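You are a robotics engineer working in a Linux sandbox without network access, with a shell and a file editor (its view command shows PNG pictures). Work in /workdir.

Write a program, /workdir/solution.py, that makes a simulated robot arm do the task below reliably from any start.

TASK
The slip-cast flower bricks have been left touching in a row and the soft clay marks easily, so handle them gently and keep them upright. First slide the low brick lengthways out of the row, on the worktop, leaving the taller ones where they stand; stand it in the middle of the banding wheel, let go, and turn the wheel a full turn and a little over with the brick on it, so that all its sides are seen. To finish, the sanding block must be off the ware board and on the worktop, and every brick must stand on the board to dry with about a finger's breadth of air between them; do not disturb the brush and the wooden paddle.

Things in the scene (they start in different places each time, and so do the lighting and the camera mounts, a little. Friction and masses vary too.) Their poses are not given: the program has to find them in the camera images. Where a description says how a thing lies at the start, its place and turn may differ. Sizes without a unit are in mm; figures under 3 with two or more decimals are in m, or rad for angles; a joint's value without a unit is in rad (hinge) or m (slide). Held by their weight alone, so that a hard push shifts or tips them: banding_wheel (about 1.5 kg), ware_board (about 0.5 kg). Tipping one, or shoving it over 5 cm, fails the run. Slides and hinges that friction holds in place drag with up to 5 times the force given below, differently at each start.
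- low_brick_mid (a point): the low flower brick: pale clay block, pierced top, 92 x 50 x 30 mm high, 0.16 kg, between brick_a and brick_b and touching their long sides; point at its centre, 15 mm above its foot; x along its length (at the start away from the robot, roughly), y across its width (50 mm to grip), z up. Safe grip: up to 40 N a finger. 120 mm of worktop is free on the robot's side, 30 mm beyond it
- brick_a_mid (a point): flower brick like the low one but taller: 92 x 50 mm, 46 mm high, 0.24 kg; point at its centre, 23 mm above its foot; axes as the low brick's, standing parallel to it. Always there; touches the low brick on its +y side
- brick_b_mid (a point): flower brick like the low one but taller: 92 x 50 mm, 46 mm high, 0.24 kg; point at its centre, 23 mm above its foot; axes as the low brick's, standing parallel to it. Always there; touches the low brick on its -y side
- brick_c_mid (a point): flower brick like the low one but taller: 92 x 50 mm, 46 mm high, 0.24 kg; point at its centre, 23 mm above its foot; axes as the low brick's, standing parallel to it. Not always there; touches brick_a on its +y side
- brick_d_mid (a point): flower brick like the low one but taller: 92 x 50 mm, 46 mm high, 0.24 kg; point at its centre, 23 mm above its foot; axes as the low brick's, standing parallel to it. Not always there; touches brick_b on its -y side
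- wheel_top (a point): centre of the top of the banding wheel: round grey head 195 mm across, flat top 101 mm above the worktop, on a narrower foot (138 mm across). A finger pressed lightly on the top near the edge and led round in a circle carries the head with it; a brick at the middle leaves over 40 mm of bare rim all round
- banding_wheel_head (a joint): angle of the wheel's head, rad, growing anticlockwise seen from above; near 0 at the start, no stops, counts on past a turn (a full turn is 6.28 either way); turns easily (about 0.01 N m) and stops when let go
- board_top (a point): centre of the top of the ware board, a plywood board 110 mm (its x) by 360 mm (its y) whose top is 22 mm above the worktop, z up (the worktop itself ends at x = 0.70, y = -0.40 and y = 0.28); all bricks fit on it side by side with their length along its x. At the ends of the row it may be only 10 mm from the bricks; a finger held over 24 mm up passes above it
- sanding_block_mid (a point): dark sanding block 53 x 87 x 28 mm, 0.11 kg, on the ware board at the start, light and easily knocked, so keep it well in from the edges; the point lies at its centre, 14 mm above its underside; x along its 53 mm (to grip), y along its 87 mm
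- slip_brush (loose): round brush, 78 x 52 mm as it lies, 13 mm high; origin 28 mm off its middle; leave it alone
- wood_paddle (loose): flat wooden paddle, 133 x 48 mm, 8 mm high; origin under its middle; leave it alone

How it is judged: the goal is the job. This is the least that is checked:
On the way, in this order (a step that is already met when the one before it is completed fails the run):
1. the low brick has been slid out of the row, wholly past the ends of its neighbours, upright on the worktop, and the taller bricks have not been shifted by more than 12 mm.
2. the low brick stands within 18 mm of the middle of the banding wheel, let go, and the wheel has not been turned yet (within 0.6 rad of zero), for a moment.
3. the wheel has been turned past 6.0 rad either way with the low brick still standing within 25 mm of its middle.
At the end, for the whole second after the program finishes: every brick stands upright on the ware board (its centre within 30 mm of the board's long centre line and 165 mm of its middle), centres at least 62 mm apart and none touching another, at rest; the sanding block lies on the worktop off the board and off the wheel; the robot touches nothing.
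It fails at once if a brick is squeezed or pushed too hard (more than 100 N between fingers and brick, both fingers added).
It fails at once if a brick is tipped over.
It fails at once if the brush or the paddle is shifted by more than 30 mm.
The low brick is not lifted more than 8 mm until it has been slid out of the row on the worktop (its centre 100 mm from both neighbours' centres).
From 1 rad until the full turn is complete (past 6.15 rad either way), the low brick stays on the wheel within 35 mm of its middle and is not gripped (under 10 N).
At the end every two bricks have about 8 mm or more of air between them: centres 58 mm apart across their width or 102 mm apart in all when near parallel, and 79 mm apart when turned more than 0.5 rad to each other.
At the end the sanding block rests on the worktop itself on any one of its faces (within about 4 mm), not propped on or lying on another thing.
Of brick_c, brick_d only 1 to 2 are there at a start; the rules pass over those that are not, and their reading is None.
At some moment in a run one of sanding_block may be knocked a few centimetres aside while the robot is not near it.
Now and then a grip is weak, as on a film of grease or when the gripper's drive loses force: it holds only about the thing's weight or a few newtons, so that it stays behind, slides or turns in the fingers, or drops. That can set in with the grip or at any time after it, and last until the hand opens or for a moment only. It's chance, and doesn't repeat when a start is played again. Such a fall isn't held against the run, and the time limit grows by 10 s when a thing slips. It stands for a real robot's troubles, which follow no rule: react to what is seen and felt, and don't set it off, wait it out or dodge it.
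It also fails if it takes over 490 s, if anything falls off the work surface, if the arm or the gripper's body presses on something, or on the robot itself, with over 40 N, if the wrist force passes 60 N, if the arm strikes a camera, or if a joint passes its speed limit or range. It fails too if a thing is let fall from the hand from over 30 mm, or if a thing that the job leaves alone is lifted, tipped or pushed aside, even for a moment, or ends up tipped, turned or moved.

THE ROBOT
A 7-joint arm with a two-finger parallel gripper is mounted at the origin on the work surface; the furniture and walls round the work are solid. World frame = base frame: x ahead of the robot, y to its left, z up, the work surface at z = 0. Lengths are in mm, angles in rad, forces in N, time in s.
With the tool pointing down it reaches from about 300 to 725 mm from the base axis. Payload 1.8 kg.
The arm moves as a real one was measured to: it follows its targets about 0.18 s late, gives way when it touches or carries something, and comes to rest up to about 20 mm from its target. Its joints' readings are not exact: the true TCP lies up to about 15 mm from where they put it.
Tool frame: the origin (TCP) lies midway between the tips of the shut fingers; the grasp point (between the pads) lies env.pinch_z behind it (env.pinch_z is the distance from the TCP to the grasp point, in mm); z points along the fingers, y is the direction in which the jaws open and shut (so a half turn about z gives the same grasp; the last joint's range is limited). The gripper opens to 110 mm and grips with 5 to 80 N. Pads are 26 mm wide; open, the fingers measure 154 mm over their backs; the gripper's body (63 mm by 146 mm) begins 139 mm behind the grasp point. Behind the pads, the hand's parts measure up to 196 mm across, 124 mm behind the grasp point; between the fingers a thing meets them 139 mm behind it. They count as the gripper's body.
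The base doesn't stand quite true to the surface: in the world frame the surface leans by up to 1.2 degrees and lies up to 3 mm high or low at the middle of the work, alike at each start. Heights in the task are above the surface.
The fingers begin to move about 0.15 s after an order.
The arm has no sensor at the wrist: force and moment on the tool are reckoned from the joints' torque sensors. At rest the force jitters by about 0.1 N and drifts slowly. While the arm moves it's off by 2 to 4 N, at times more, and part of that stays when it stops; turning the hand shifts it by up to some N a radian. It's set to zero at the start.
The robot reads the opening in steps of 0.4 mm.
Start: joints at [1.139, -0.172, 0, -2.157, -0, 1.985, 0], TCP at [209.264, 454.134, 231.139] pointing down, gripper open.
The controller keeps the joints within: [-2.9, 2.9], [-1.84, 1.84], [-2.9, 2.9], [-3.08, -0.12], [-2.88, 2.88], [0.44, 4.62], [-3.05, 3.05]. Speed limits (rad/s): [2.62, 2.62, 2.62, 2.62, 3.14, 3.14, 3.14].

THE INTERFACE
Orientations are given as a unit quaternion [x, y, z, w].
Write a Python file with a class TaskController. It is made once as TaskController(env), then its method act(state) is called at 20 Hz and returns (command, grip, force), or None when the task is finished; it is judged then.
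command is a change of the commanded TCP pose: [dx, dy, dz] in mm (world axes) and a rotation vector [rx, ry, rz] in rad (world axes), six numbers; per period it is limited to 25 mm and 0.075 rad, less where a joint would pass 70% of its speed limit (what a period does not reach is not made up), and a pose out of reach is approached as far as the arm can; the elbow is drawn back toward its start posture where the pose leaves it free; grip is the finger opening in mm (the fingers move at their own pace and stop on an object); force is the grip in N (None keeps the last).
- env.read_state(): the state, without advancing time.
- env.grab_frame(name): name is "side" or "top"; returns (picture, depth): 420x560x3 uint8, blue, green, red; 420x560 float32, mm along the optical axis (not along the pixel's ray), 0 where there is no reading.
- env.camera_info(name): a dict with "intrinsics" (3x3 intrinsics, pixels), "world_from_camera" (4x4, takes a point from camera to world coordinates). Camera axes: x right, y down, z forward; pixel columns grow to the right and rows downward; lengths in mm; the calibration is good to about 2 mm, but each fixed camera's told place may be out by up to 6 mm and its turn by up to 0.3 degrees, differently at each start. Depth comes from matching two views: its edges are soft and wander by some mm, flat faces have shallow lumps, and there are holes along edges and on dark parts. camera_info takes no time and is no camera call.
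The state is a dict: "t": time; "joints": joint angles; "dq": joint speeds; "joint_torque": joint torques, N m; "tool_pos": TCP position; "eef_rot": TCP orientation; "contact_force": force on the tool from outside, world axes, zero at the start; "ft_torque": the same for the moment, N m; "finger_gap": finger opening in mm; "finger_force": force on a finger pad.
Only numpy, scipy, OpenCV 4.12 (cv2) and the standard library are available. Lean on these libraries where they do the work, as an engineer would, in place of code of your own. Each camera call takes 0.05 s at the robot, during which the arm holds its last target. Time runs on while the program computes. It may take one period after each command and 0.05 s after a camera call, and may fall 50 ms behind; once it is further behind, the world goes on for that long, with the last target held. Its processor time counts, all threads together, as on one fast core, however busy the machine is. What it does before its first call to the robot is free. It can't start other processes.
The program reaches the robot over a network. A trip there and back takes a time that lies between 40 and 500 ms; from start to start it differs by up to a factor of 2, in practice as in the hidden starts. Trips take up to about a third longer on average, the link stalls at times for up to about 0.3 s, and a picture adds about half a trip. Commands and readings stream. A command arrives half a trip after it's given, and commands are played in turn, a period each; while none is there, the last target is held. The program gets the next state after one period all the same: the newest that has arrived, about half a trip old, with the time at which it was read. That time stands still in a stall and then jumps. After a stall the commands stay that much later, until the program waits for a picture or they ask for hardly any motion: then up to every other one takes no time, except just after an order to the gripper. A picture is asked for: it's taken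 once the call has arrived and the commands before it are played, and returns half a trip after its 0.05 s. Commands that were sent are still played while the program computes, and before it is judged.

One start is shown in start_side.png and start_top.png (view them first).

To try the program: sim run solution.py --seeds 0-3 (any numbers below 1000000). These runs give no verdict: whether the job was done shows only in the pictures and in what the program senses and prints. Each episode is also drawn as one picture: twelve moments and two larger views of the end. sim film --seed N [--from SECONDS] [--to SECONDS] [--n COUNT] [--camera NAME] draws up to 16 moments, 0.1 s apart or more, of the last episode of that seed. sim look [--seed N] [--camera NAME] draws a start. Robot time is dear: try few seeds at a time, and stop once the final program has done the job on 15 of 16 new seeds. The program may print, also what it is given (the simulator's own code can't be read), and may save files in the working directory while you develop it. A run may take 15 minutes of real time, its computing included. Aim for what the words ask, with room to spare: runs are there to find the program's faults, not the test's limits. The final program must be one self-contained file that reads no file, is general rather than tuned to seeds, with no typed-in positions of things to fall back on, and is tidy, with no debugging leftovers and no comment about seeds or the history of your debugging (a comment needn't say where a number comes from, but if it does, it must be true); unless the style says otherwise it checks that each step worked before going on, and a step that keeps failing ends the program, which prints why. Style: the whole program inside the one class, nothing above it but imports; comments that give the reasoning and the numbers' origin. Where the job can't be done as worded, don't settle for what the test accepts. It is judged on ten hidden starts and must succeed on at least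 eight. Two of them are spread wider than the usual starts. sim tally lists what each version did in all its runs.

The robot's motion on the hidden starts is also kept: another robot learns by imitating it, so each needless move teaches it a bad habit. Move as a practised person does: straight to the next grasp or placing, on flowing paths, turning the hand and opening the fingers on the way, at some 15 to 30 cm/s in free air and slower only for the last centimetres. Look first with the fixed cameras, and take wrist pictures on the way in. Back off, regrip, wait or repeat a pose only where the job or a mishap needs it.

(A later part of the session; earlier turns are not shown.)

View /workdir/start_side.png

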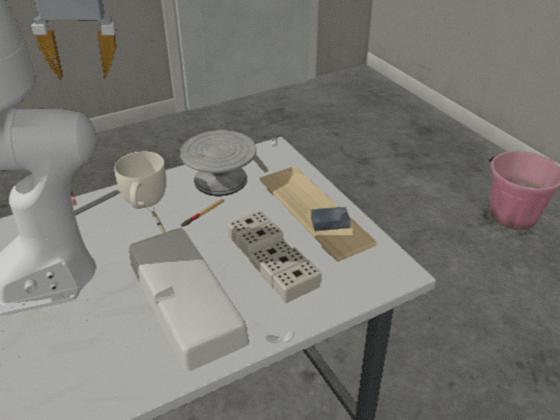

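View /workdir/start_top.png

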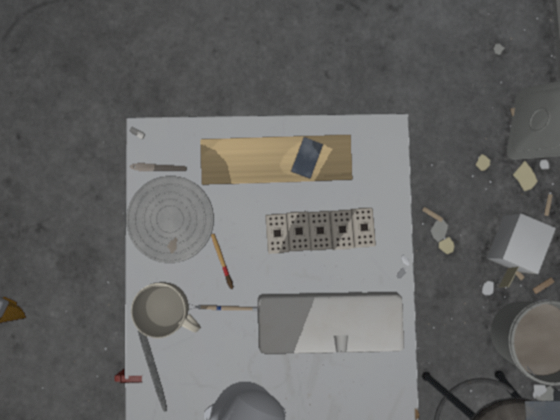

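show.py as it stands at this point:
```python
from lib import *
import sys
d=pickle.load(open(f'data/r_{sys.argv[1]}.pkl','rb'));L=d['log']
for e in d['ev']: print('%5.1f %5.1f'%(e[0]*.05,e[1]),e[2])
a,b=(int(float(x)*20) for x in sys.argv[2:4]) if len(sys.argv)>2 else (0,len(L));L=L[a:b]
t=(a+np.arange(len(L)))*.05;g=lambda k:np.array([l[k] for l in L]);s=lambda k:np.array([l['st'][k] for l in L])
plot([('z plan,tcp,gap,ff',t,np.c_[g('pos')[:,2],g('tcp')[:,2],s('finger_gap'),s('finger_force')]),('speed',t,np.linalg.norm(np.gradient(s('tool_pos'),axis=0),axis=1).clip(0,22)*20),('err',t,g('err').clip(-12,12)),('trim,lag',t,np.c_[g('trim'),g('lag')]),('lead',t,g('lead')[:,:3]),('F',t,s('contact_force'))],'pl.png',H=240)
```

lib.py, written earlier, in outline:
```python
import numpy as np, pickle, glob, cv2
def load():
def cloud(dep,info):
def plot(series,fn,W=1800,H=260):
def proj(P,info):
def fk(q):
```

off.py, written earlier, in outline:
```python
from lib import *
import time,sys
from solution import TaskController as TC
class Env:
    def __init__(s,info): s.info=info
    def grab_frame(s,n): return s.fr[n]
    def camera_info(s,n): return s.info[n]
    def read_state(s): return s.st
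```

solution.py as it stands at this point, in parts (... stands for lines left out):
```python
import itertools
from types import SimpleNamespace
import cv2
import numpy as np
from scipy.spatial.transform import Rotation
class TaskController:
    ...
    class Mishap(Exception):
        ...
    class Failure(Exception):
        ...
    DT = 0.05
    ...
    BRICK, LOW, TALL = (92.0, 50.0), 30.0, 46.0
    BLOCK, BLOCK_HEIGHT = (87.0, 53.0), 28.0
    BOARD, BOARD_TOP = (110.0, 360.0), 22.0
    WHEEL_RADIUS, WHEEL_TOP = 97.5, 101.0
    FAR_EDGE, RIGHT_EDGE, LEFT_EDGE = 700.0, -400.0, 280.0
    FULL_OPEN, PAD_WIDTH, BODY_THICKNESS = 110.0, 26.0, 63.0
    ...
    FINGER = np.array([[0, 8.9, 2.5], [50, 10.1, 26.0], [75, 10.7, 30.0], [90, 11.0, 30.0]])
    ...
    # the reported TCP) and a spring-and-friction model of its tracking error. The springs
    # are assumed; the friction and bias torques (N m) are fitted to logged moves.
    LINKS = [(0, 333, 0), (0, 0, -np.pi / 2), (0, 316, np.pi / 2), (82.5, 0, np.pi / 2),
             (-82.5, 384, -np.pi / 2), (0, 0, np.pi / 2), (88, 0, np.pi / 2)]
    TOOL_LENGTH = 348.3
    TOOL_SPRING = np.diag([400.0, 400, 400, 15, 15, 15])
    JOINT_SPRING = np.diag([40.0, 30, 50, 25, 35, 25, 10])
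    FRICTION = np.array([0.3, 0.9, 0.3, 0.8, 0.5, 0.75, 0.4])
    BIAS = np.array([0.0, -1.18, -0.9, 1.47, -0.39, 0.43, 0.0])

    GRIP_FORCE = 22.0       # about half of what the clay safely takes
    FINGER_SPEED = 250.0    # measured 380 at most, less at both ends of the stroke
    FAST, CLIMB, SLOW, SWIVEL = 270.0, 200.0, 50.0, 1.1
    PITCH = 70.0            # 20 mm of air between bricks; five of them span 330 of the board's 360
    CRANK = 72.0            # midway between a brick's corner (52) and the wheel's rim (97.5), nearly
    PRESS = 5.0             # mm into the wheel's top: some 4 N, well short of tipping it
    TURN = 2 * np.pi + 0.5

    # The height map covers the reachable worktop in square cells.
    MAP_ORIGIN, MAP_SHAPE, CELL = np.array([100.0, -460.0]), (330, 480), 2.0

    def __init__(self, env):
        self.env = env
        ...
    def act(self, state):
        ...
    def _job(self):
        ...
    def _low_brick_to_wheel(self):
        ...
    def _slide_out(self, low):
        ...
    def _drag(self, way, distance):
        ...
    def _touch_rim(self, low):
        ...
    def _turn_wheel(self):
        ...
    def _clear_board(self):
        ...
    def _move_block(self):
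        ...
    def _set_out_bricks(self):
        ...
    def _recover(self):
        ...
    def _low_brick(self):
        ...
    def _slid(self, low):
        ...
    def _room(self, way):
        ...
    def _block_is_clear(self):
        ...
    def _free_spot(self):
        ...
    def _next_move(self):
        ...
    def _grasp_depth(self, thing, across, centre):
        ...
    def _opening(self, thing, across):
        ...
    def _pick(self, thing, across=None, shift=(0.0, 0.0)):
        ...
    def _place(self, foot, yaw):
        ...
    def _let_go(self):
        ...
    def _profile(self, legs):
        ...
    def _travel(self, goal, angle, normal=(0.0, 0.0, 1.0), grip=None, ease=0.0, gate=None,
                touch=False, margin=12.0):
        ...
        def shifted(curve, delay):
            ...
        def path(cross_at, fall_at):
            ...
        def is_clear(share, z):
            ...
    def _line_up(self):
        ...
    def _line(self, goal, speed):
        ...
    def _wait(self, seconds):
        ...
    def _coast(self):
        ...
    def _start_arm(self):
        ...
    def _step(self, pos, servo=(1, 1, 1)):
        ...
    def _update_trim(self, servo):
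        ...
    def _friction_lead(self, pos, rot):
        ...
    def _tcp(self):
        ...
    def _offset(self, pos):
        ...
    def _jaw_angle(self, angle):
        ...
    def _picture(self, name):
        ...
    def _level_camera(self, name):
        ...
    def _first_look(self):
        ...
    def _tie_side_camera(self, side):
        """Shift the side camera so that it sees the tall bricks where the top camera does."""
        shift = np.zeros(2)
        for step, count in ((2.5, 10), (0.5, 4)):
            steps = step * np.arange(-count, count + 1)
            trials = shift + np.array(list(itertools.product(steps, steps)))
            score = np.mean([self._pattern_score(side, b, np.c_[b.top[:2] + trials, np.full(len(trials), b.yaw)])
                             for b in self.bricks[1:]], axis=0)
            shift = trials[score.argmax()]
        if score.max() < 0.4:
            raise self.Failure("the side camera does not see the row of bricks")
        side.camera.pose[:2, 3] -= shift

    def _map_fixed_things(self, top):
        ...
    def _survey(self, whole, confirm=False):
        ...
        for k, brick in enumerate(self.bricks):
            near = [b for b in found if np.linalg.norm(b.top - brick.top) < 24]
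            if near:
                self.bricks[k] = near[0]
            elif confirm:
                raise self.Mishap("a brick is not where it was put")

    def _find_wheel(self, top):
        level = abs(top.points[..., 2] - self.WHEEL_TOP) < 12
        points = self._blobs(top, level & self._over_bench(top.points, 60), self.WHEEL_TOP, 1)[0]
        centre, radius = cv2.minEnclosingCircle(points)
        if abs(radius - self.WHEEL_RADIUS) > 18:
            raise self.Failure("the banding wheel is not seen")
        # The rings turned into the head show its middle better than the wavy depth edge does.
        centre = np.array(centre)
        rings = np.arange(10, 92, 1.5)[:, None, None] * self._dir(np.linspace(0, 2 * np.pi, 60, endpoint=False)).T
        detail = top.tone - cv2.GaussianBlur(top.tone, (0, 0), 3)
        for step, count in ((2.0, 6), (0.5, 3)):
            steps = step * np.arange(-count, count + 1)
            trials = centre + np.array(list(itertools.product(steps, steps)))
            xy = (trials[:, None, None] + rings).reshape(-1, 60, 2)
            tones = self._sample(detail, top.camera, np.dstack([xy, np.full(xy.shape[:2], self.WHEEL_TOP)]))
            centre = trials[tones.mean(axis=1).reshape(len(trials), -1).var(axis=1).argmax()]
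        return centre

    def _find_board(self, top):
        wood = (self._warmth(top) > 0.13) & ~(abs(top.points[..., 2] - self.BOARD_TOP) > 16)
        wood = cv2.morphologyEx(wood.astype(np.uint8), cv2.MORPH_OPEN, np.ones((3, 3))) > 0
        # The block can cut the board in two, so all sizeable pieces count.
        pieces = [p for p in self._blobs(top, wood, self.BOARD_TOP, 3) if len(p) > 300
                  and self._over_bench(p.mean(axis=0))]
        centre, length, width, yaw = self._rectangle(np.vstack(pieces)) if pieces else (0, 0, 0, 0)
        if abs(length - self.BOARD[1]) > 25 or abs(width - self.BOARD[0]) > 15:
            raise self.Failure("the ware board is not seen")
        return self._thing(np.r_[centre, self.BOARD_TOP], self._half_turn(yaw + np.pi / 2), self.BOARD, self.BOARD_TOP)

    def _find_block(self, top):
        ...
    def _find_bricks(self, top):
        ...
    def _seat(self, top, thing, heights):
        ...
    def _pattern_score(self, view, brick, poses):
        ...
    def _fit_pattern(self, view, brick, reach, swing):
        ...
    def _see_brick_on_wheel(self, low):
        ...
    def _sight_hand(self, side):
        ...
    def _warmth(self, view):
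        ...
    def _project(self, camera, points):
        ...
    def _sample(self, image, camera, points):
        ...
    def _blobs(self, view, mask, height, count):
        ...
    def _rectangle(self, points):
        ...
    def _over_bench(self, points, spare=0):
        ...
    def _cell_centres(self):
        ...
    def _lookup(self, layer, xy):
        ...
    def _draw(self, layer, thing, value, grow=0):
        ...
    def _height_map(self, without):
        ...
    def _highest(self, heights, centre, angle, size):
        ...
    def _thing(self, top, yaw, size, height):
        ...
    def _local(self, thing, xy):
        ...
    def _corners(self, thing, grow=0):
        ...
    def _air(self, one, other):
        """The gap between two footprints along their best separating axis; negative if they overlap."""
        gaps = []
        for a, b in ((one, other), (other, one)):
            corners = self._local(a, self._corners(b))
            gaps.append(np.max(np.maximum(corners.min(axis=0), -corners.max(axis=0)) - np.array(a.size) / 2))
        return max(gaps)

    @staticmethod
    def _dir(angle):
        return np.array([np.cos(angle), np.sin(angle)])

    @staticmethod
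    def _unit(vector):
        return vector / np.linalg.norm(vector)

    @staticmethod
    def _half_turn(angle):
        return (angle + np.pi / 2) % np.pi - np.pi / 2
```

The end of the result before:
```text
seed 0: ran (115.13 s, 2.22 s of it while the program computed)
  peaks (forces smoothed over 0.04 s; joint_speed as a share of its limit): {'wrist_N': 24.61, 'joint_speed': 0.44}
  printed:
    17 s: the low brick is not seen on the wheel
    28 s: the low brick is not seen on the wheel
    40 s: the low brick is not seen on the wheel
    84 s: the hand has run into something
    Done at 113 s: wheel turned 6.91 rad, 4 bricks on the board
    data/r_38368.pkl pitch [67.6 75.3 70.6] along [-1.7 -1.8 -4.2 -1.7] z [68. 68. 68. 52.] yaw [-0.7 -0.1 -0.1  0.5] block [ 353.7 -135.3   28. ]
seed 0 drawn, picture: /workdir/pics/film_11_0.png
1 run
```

```bash
cd /workdir; python3 show.py 38368 0 45; cp pl.png pl1.png; python3 show.py 38368 45 105 >/dev/null
```

View /workdir/pl1.png

View /workdir/pl.png

View /workdir/pics/film_11_0.png

```text
  2.9   4.7 sight True (array([455.5, -96. , 125.2]), array([ 0.9,  7.6, -5.5])) [456.4 -88.4 119.7]
  2.9   4.7 pick [ 476.  -137.4   30. ] -0.03 [  0.   0. 100.]
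  5.5   7.3  picked tcp [ 474.2 -136.4    7.3] err [-1.8  1.1  1.3] hang 7.3 False
  7.7   9.5  dragged 104.0 None [-101.1    0.1]
 10.6  12.4   lineup 15 [ 1.5 -7.9  0.4]
 11.4  13.2  letgo tcp [557.8 163.6 110.3] err [ 1.6 -0.2  4. ] F [-1.7  0.2 -1.9] gap 90.5 22.0
 14.2  16.5 sight True (array([564.7, 242. , 123.5]), array([ 1.2, 14.9, -6.8])) [564.9 249.2 122.3]
 16.6  19.6 survey moved [-3.1 93. ] [  2.6 100.8] [  -2.7 -100.8] [ 0.1 -0.2] [-0.2  0.1]
 16.6  19.6 pick [556.2 240.5 131. ] -0.02 [  0.   0. 100.]
 19.4  22.5  picked tcp [556.3 241.1 108.8] err [0.1 0.6 1.8] hang 7.8 False
 21.0  24.2   lineup 12 [-4.9 -0.6  1.8]
 21.7  24.8  letgo tcp [555.  164.5 111.1] err [-1.2  1.1  4.3] F [-3.3  1.2 -1.4] gap 90.1 22.0
 24.4  28.2 sight True (array([561.6, 243.9, 121.7]), array([ 0.7, 12.9, -6.7])) [561.4 243.  121.7]
 26.8  31.4 survey moved [-10.2  76.7] [-0.1  0. ] [-0.1 -0. ] [-0.  0.] [ 0.5 -0.2]
 26.8  31.4 pick [553.6 241.6 131. ] -0.02 [  0.   0. 100.]
 29.6  34.4  picked tcp [553.9 242.2 109. ] err [0.3 0.6 2. ] hang 8.0 False
 31.2  36.0   lineup 12 [-4.8  0.2  1.6]
 31.9  36.6  letgo tcp [554.9 164.8 111.2] err [-1.2  1.4  4.2] F [-4.6  0.8 -2.5] gap 90.1 22.0
 34.6  40.0 sight True (array([561.6, 244. , 121.8]), array([ 0. , 12.4, -6.4])) [561.3 243.6 121.9]
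 37.0  43.1 survey moved [-8.4 95. ] [ 0.  -0.1] [0.1 0.1] [0. 0.] [-0.3  0.1]
 37.0  43.1 pick [553.8 241.9 131. ] -0.02 [  0.   0. 100.]
 39.8  46.0  picked tcp [554.  242.5 109. ] err [0.2 0.6 2. ] hang 8.0 False
 41.4  47.6   lineup 12 [-5.   0.1  1.1]
 43.2  49.5  letgo tcp [554.8 164.6 113.8] err [-1.4  1.1  3. ] F [-3.  -1.   2.5] gap 89.7 22.0
 46.0  52.9 sight True (array([559.9, 239.4,  99.9]), array([-0.4, 12.2, -4.5])) [559.6 239.1 100.4]
 46.0  52.9 onwheel [4.3 8.6] -0.05
 51.6  59.1 sight True (array([593.1, 224.7, 100.8]), array([-0.2, 11.4, -4.2])) [593.  224.4 101.2]
 51.6  59.1 onwheel [4.1 8.6] 0.17
 52.8  61.0 sight True (array([623.3, 180. , 101.6]), array([ 0.8, 11.3, -5. ])) [623.5 179.7 101.8]
 52.8  61.0 onwheel [5.6 3.6] -0.67
 52.8  61.7 survey moved [0. 0.] [ 0. -0.] [-0.1 -0.1] [-0.1  0.1] [ 17.4 -52.7]
 52.8  61.7 pick [ 636.6 -183.5   50. ] -0.0 [  0.   0. 100.]
 56.5  65.5  picked tcp [ 639.8 -181.    25.3] err [ 3.3  2.5 -2.7] hang 3.3 True
 59.2  68.3  letgo tcp [ 359.3 -132.3    5.6] err [-2.  -0.3  4.3] F [ 3.1 -3.3 -1.8] gap 48.8 22.0
 59.6  69.2 survey moved [ 0.1 -3.5] [0.  0.1] [0.  0.4] [-0.1 -0.1] [0. 0.]
 59.6  69.2 pick [ 472.8 -237.8   46. ] -0.02 [  0.   0. 100.]
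 62.0  71.7   lineup 3 [ 4.7 -1.5  0.3]
 63.6  73.4  picked tcp [ 473.4 -237.8   13.3] err [ 0.6 -0.  -2.7] hang 13.3 False
 65.8  75.6   lineup 8 [ 3.9 -6.6  2.4]
 66.8  76.5  letgo tcp [ 616.6 -234.8   37.5] err [-1.   1.1  4.2] F [-3.3  0.8 -3.1] gap 90.9 22.0
 67.0  76.8 pick [ 474.3 -187.4   50.5] -0.06 [26.8 19.4 94.4]
 69.0  78.7   lineup 6 [-7.2 -6.3 -0. ]
 70.5  80.2  picked tcp [ 468.7 -192.8   28.1] err [ 0.9 -0.8  0.2] hang 6.2 False
 77.6  87.3   lineup 16 [5.8 3.9 5. ]
 79.5  89.3  letgo tcp [ 471.9 -190.8   35.3] err [-2.  2.  3.] F [-5.4  0.1  3.4] gap 92.0 21.4
 82.5  92.8 survey moved [  53.9 -397.9] [ 84.9 249.7] [5.7 4.6] [-140.6  149. ] [-4.3 -3.3]
 82.5  92.8 pick [ 479.9 -182.9   46. ] -0.04 [  0.   0. 100.]
 86.4  96.8  picked tcp [ 480.  -182.3   16.4] err [0.1 0.5 0.4] hang 16.4 False
 88.2  98.7   lineup 1 [ 4.2 -3.8 10.9]
 88.9  99.3  letgo tcp [ 618.6 -166.3   40.6] err [-1.1 -0.9  4.3] F [-3.4 -0.6 -2.6] gap 90.9 22.0
 89.2  99.6 pick [477.  -86.9  46. ] -0.02 [  0.   0. 100.]
 90.9 101.3   lineup 8 [ 1.7 -8.2  1.1]
 92.6 103.0  picked tcp [476.9 -86.6  14.7] err [-0.1  0.3 -1.3] hang 14.7 False
 94.2 104.7  letgo tcp [617.7 -92.   37.4] err [-4.1  3.7  2.7] F [-11.4   1.1  17.1] gap 90.9 22.2
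 94.5 105.0 pick [562.  162.9 131. ] -0.68 [  0.   0. 100.]
 96.2 106.7   lineup 2 [-6.  -4.9 -6.8]
 97.8 108.2  picked tcp [562.5 162.1 104.5] err [ 0.5 -0.7 -2.5] hang 3.5 False
 99.9 110.3   lineup 4 [3.8 7.9 4.8]
100.6 111.0  letgo tcp [624.6 -25.6  27.4] err [0.7 0.7 3.9] F [-1.9  0.7 -1. ] gap 90.5 22.0
102.4 113.4 survey moved [ 0.1 -0. ] [-1.6  4.4] [-1.8 -1.5] [-4.   3.8] [0. 0.]
```

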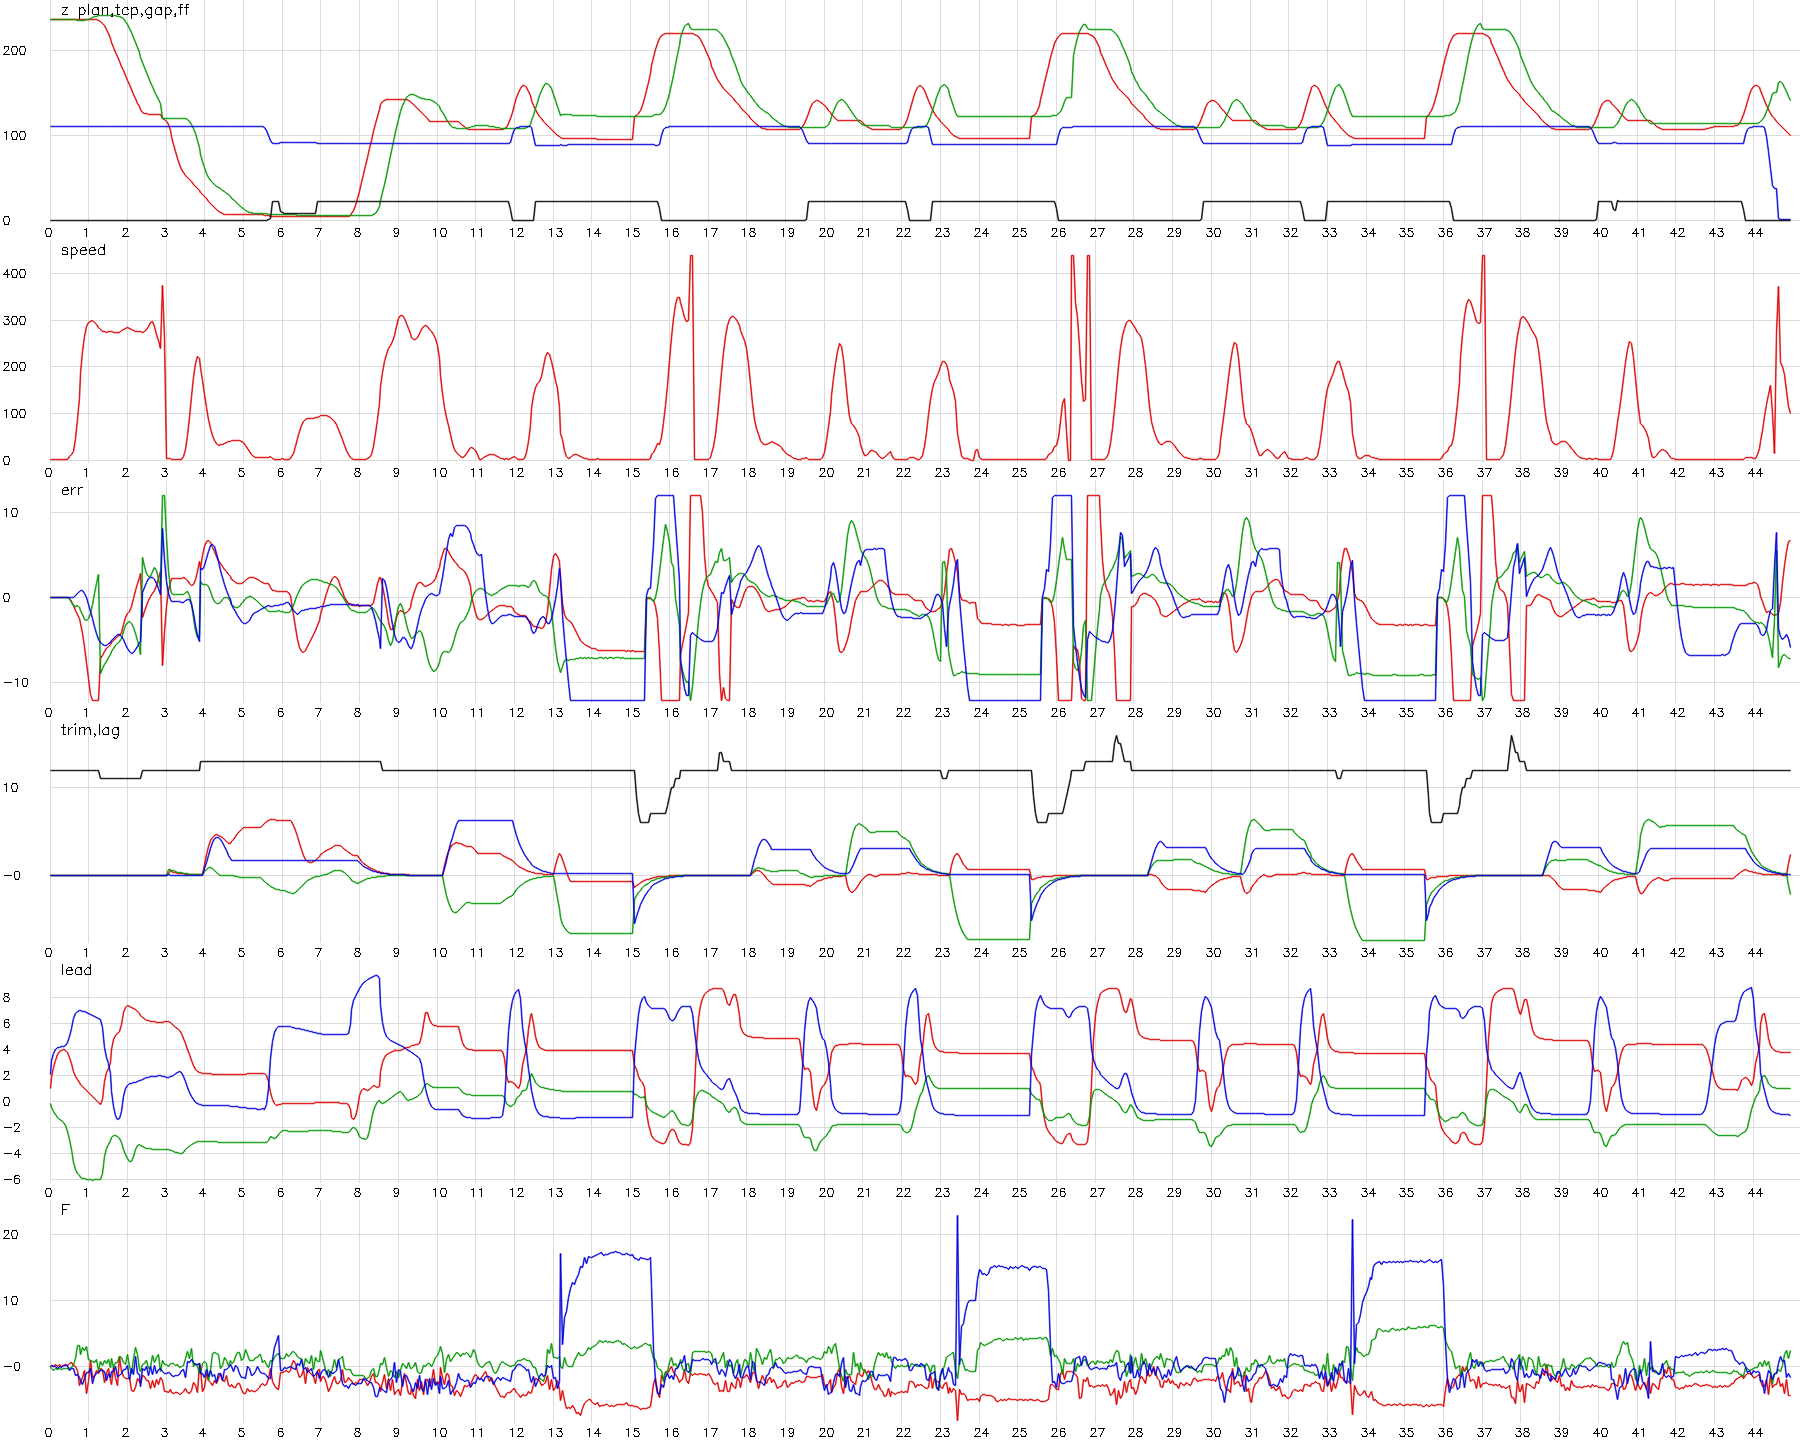

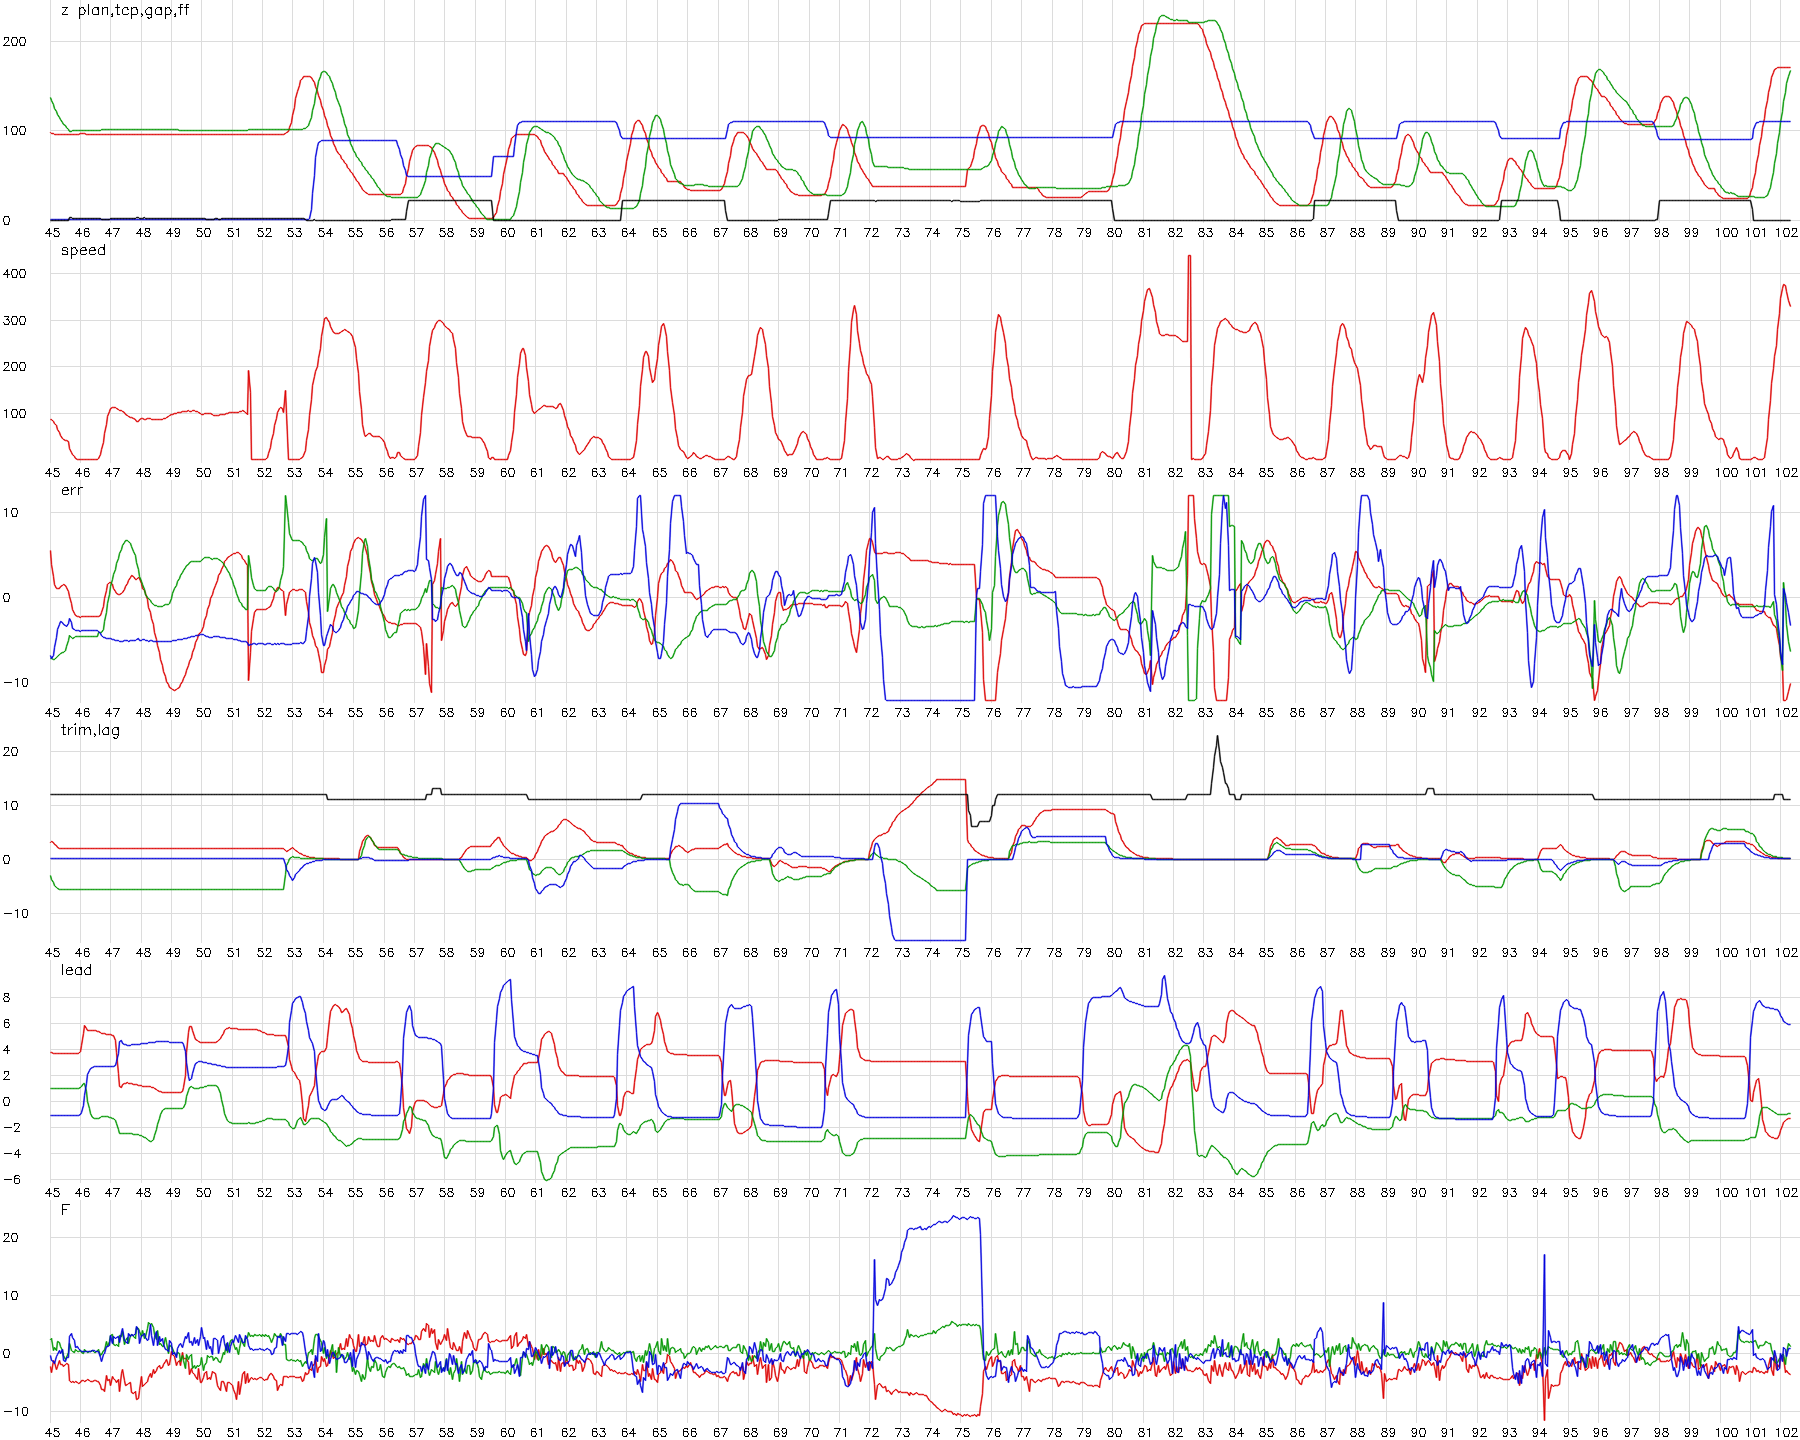

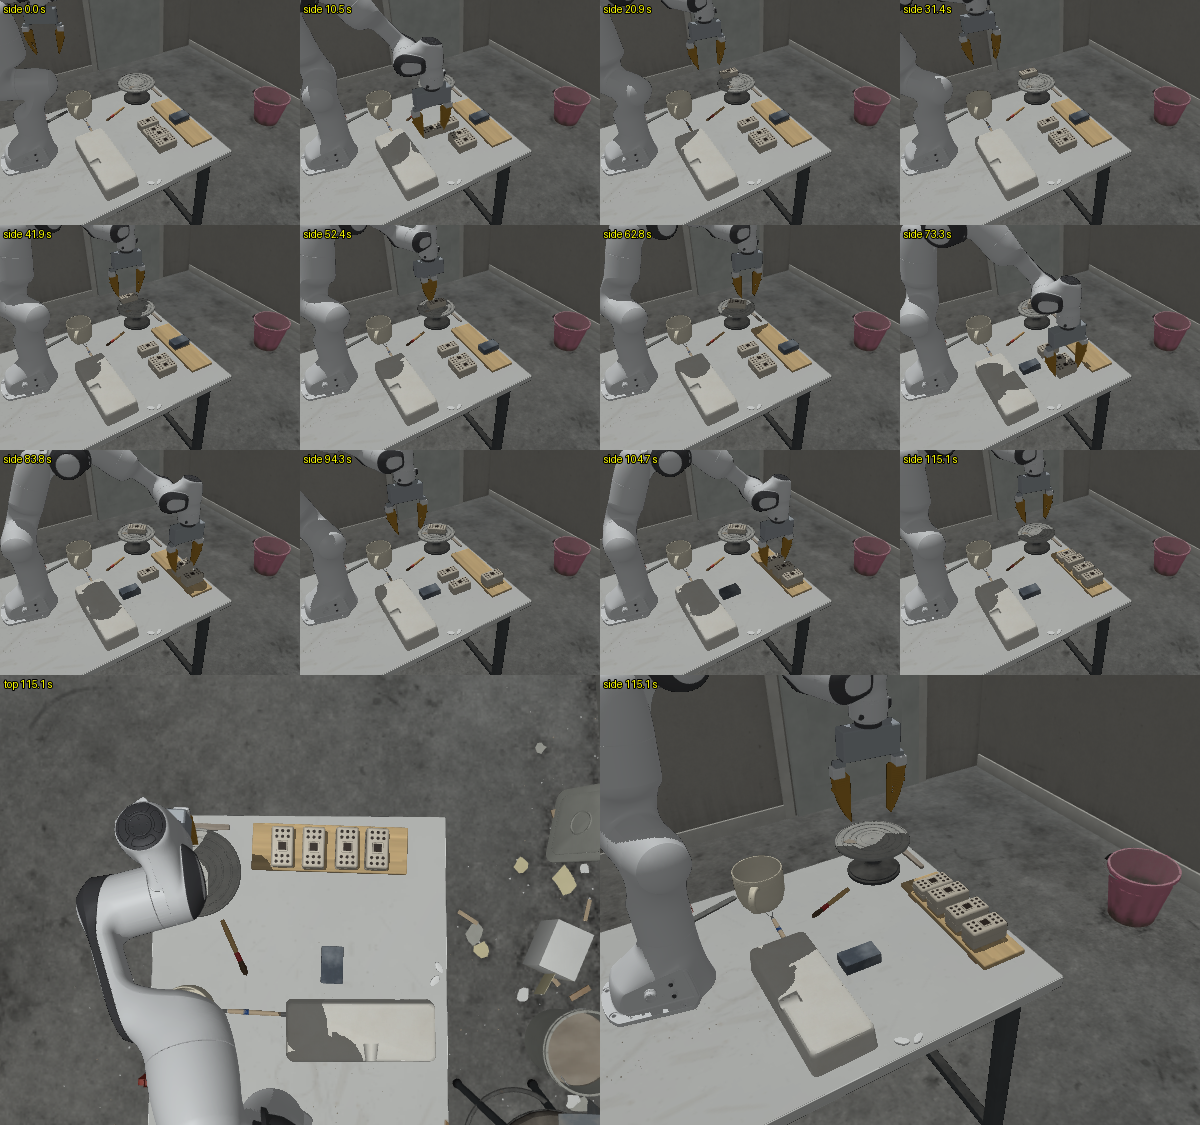

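```bash
cd /workdir; cat > fitb.py <<'E'
from lib import *
import sys
from scipy.spatial.transform import Rotation as R
from scipy.optimize import least_squares
from scipy.signal import lfilter,bilinear
np.set_printoptions(suppress=True,precision=2,linewidth=150)
runs=[]
for f in sys.argv[1:]:
    d=pickle.load(open(f'data/r_{f}.pkl','rb'));L=d['log'];g=lambda k:np.array([l[k] for l in L]);s=lambda k:np.array([l['st'][k] for l in L])
    r=dict(sent=g('sent'),want=g('want'),p=s('tool_pos'),head=g('head'),held=g('held')*1.,q=g('q'),qm=s('joints'));N=len(L)
    r['J']=np.array([jac(a,b) for a,b in zip(r['q'],r['want'])]);r['rs']=R.from_quat(g('rot'));r['rm']=R.from_quat(s('eef_rot'))
    ok=np.ones(N,bool);ok[:20]=0
    for pc in d['pics']: ok[pc[3]-1:pc[3]+16]=0
    for k in np.nonzero(abs(np.diff(s('t'))-.05)>.01)[0]: ok[k:k+8]=0
    F=cv2.blur(s('contact_force')[:,2:],(1,5))[:,0];ok&=cv2.dilate((F>2.8).astype('u1')[:,None],np.ones((9,1)))[:,0]==0
    sp=np.linalg.norm(np.gradient(r['p'],axis=0),axis=1)*20;ok&=~((s('finger_force')>1)&((sp<25)|(s('tool_pos')[:,2]<16)));ok&=s('finger_gap')>5
    r['ok']=ok;r['lag']=np.median(g('lag'));r['sp']=sp;runs.append(r)
def filt(u,wn,z,dl):
    b,a=bilinear([1],[1/wn**2,2*z/wn,1],20);y=lfilter(b,a,u-u[0],axis=0)+u[0];k=np.arange(len(u))
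    return np.stack([np.interp(k-dl,k,c) for c in y.T],1)
def res(x,r,i,Kx):
    J=r['J'];Kp=J.transpose(0,2,1)@np.diag([Kx]*3+[15]*3)@J+np.diag([40,30,50,25,35,25,10.])
    tau=x[:7]*r['head']+x[7:14];tau[:,:]+=x[14]*r['held'][:,None]*J[:,2]
    dist=(J@np.linalg.solve(Kp,tau[...,None]))[...,0]
    u=r['sent']-dist[:,:3]*1000
    y=np.stack([filt(u[:,[a]],x[15+a],x[18+a],x[21+i])[:,0] for a in range(3)],1)
    k=np.clip(np.arange(len(u))-int(r['lag']),0,None)
    er=(r['rs'][k]*r['rm'].inv()).as_rotvec()-dist[k,3:]
    return np.c_[r['p']-y,er*100]
for Kx in (400,):
    x0=np.r_[.3,.9,.3,.8,.5,.75,.4,0,-1.18,-.9,1.47,-.39,.43,0,2,9,9,9,.7,.7,.7,[r['lag']-3.5 for r in runs]]
    f=lambda x:np.r_[np.concatenate([(res(x,r,i,Kx)*np.where(r['sp']>120,.5,1)[:,None])[r['ok']].ravel() for i,r in enumerate(runs)]),2*(x[:14]-x0[:14])]
    o=least_squares(f,x0,loss='soft_l1',f_scale=2);x=o.x;print(Kx,o.cost,x[:7],x[7:14],x[14:])
    for i,r in enumerate(runs): print(np.sqrt((res(x0,r,i,Kx)[r['ok']]**2).mean(0)),np.sqrt((res(x,r,i,Kx)[r['ok']]**2).mean(0)))
r=runs[0];e=res(x,r,0,Kx)*r['ok'][:,None];sl=np.s_[-1100:];t=np.arange(len(e))*.05
plot([('res',t[sl],e[sl,:3].clip(-10,10)),('pos',t[sl],r['p'][sl]),('q135',t[sl],r['qm'][sl][:,[0,2,4]])],'pl.png',H=300)
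E
python3 fitb.py 38368
```

View /workdir/pl.png

```text
400 4167.230537201138 [-0.92  1.12 -0.2   0.82  1.08  0.68  0.39] [-0.21 -1.33 -0.98  1.6  -0.43  0.49  0.01] [1.83 9.82 8.98 8.06 0.77 0.57 0.47 8.96]
[4.32 3.97 3.48 0.76 0.62 0.84] [3.3  2.31 2.4  0.77 0.68 0.84]
```

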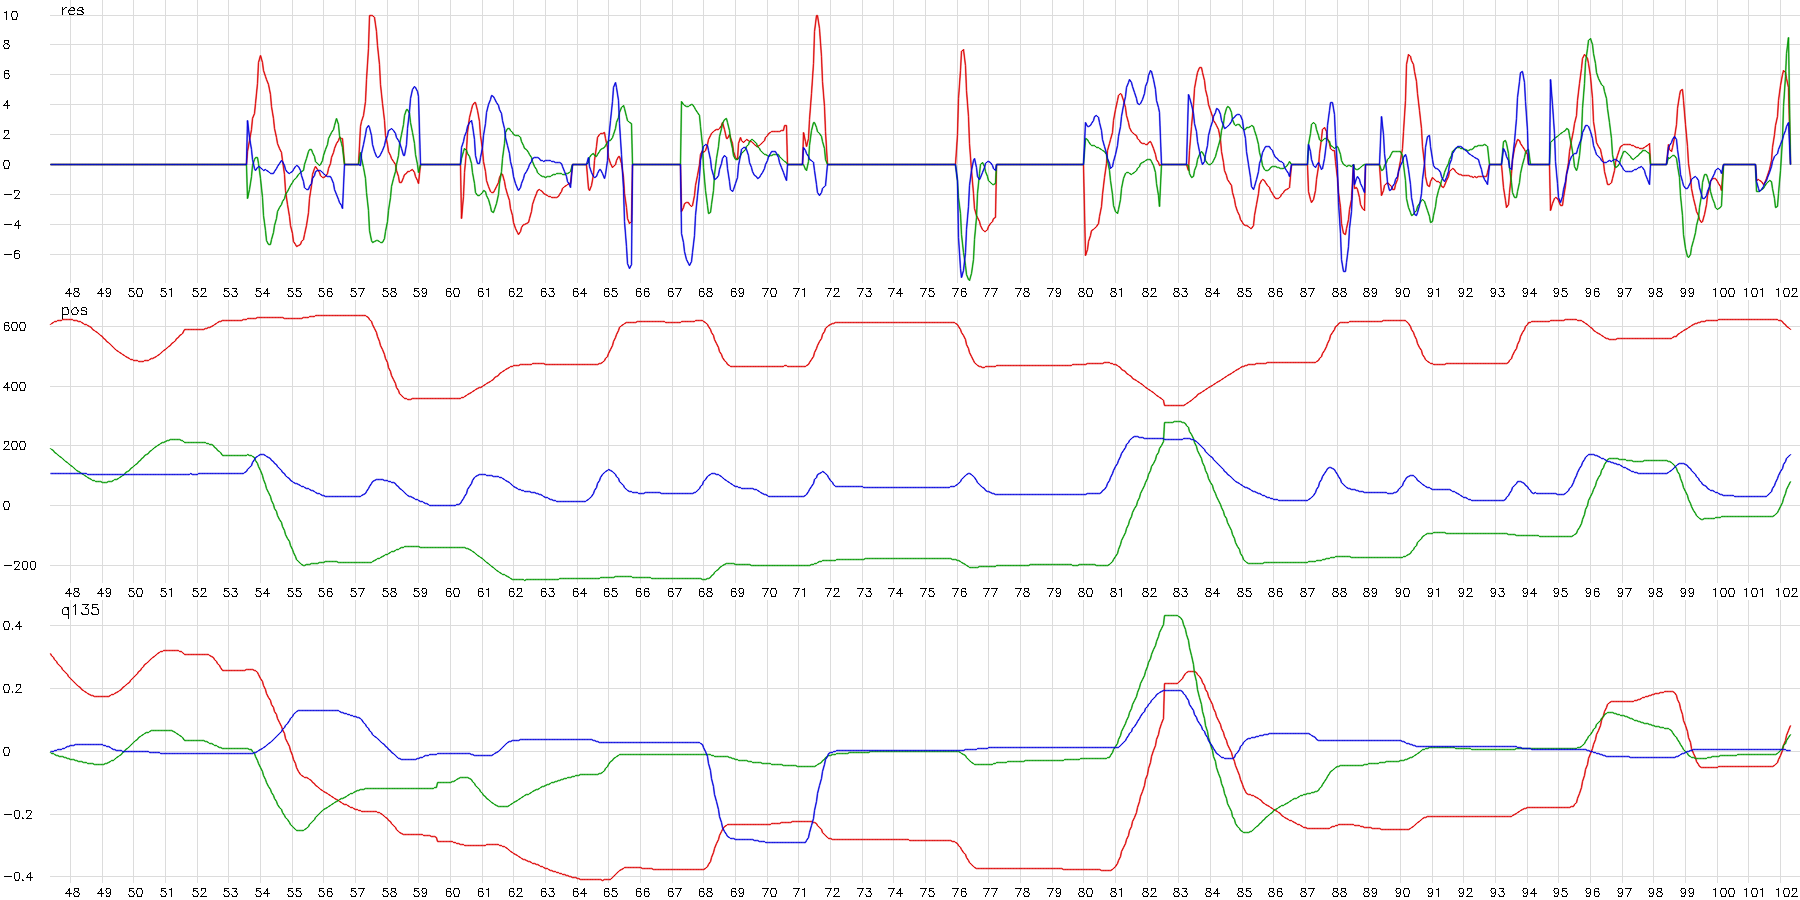

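```bash
cd /workdir; python3 - <<'E'
s=open('fitb.py').read()
s=s.replace("""    u=r['sent']-dist[:,:3]*1000
    y=np.stack([filt(u[:,[a]],x[15+a],x[18+a],x[21+i])[:,0] for a in range(3)],1)
""","""    w=r['want'];v=np.diff(w,axis=0,prepend=w[:1])*20;a=np.diff(v,axis=0,prepend=v[:1])*20;a=a.clip(-1500,1500)
    rad=w*[1,1,0];rad/=np.linalg.norm(rad,axis=1)[:,None];B=np.stack([rad,np.cross([0,0,1],rad),0*rad+[0,0,1]],1)
    C=lambda c:np.array([[c[0],0,c[1]],[0,c[2],0],[c[3],0,c[4]]])
    ff=np.einsum('nji,jk,nkl,nl->ni',B,C(x[17:22])/1000,B,a)*ACC+np.einsum('nji,jk,nkl,nl->ni',B,C(x[22:27])/100,B,v)*VEL
    u=r['sent']-dist[:,:3]*1000-ff
    y=filt(u,x[15],.8,x[27+i])
""").replace("2,9,9,9,.7,.7,.7,","2,9,0,[0]*10,").replace("for Kx in (400,):","Kx=400\nfor ACC,VEL in ((0,0),(1,0),(1,1)):").replace("2*(x[:14]-x0[:14])","4*(x[:14]-x0[:14]),x[17:27]*.5,(x[15]-9)*20")
open('fitb.py','w').write(s)
E
python3 fitb.py 38368
```

```text
400 5779.029587619467 [-1.04  0.98 -0.42  0.95  1.06  0.63  0.37] [-0.03 -1.45 -1.14  1.84 -0.41  0.54  0.  ] [    1.84    13.46 -3202.      -0.       0.       0.       0.       0.       0.       0.       0.       0.       0.       9.45]
[3.79 5.62 4.47 0.76 0.62 0.84] [3.73 2.94 3.9  0.79 0.7  0.84]
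400 4750.9875011615995 [-0.96  1.09 -0.25  1.12  1.08  0.6   0.38] [-0.11 -1.32 -1.15  1.76 -0.43  0.54 -0.  ] [ 2.04  8.38 -4.11  3.92  4.45  9.91 -1.   12.5  -0.    0.    0.    0.    0.    7.85]
[3.79 5.62 4.47 0.76 0.62 0.84] [3.56 2.44 2.79 0.78 0.7  0.84]
400 3313.1613756762754 [-0.72  0.97 -0.04  0.95  1.12  0.56  0.4 ] [-0.23 -1.13 -0.93  1.48 -0.46  0.5   0.01] [  2.33   8.95   8.44  -3.25   4.33  -0.88  -2.82   4.52  -8.87  -2.17 -12.93  -0.39 -13.07  10.37]
[3.79 5.62 4.47 0.76 0.62 0.84] [2.12 2.29 2.14 0.76 0.68 0.85]
```

```bash
cd /workdir; python3 - <<'E'
s=open('solution.py').read()
def rep(a,b):
    global s
    assert s.count(a)==1,(s.count(a),a)
    s=s.replace(a,b)
def body(start,end,new):
    global s
    i=s.index(start);j=s.index(end,i);s=s[:i]+new+s[j:]
rep("[0.3, 0.9, 0.3, 0.8, 0.5, 0.75, 0.4]","[0.0, 1.0, 0.0, 0.95, 1.0, 0.6, 0.4]")
rep("[0.0, -1.18, -0.9, 1.47, -0.39, 0.43, 0.0]","[-0.2, -1.2, -0.95, 1.5, -0.45, 0.5, 0.0]")
rep("FAST, CLIMB, SLOW, SWIVEL = 270.0, 200.0, 50.0, 1.1","FAST, CLIMB, SLOW, TOUCH = 260.0, 180.0, 55.0, 25.0\n    SWIVEL = 1.1")
rep("PRESS = 5.0             # mm into the wheel's top: some 4 N, well short of tipping it","PRESS = 8.0             # mm into the wheel's top: some 5 N, well short of tipping it")
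rep("TURN = 2 * np.pi + 0.5","TURN = 2 * np.pi + 0.8")
body("    def _find_wheel","    def _find_board",'''    def _find_wheel(self, top):
        level = abs(top.points[..., 2] - self.WHEEL_TOP) < 12
        points = self._blobs(top, level & self._over_bench(top.points, 60), self.WHEEL_TOP, 1)[0]
        centre, radius = cv2.minEnclosingCircle(points)
        if abs(radius - self.WHEEL_RADIUS) > 18:
            raise self.Failure("the banding wheel is not seen")
        return self._centre_of_rings(top, np.array(centre))

    def _centre_of_rings(self, view, centre):
        """The rings turned into the wheel's head show its middle better than the wavy depth edge."""
        rings = np.arange(10, 92, 1.5)[:, None, None] * self._dir(np.linspace(0, 2 * np.pi, 60, endpoint=False)).T
        detail = view.tone - cv2.GaussianBlur(view.tone, (0, 0), 3)
        for step, count in ((2.0, 6), (0.5, 3)):
            trials = centre + self._grid(step, count)
            xy = (trials[:, None, None] + rings).reshape(-1, 60, 2)
            tones = self._sample(detail, view.camera, np.dstack([xy, np.full(xy.shape[:2], self.WHEEL_TOP)]))
            centre = trials[tones.mean(axis=1).reshape(len(trials), -1).var(axis=1).argmax()]
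        return centre

''')
rep('''            steps = step * np.arange(-count, count + 1)
            trials = shift + np.array(list(itertools.product(steps, steps)))
''','''            trials = shift + self._grid(step, count)
''')
rep('''    @staticmethod
    def _dir(''','''    @staticmethod
    def _grid(step, count):
        return step * np.array(list(itertools.product(range(-count, count + 1), repeat=2)))

    @staticmethod
    def _dir(''')
open('solution.py','w').write(s)
E
cat > t.py <<'E'
from off import *
for d in load():
  for k in (0,1,2):
    e,c=mk({n:d[n][k] for n in('top','side')},{n:d[n+'_info'] for n in('top','side')},d['st']);print(c._centre_of_rings(c._picture('side'),c.wheel)-c.wheel,end=' ')
  print()
d=pickle.load(open('data/r_38368.pkl','rb'));P=d['pics'];e,c=mk({p[0]:p[1] for p in P[:2]},d['info'],P[0][2]);print(c._centre_of_rings(c._picture('side'),c.wheel)-c.wheel)
ims=[]
for p in P[3:]:
  if p[0]=='side':
    e.fr={'side':p[1]};v=c._picture('side');b=c._thing(np.r_[c.wheel,131],0,c.BRICK,30);print(c._fit_pattern(v,b,15,np.pi/2),b.top[:2]-c.wheel,b.yaw)
    u=c._project(v.camera,b.top).astype(int);ims.append(cv2.resize(p[1][0][u[1]-50:u[1]+40,u[0]-50:u[0]+50],None,fx=6,fy=6,interpolation=cv2.INTER_CUBIC))
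cv2.imwrite('m.png',np.hstack(ims[-3:]))
E
python3 t.py
```

View /workdir/m.png

```text
[-2.5 -0.5] [-2.  0.] [-2.   0.5] 
[-1.  -2.5] [-1.5 -2. ] [-1. -3.] 
[-4. -6.] [-4.5 -5.5] [-4.  -6.5] 
[-1.5 -5. ] [ 0.  -2.5] [-1.  -4.5] 
[-3.5  0.5] [-4.  0.] [-3.5 -0.5] 
[-3. -3.] [-3. -3.] [-3.  -2.5] 
[ 0.  -2.5] [-1. -4.] [-0.5 -2.5] 
[-1.5 -5. ] [-2. -5.] [-2.  -4.5] 
[-2.   0.5]
0.2659056 [  3.4 -15.2] 0.3925489505128277
0.25180283 [7.7 2.1] 0.0809497376282069
0.21620145 [  6.  -15.9] -0.46129895051282754
0.85133046 [4.3 8.6] -0.050000000000000044
0.81070447 [4.1 8.4] 0.16219973762820694
0.8251486 [5.6 3.8] -0.6606984257692414
```

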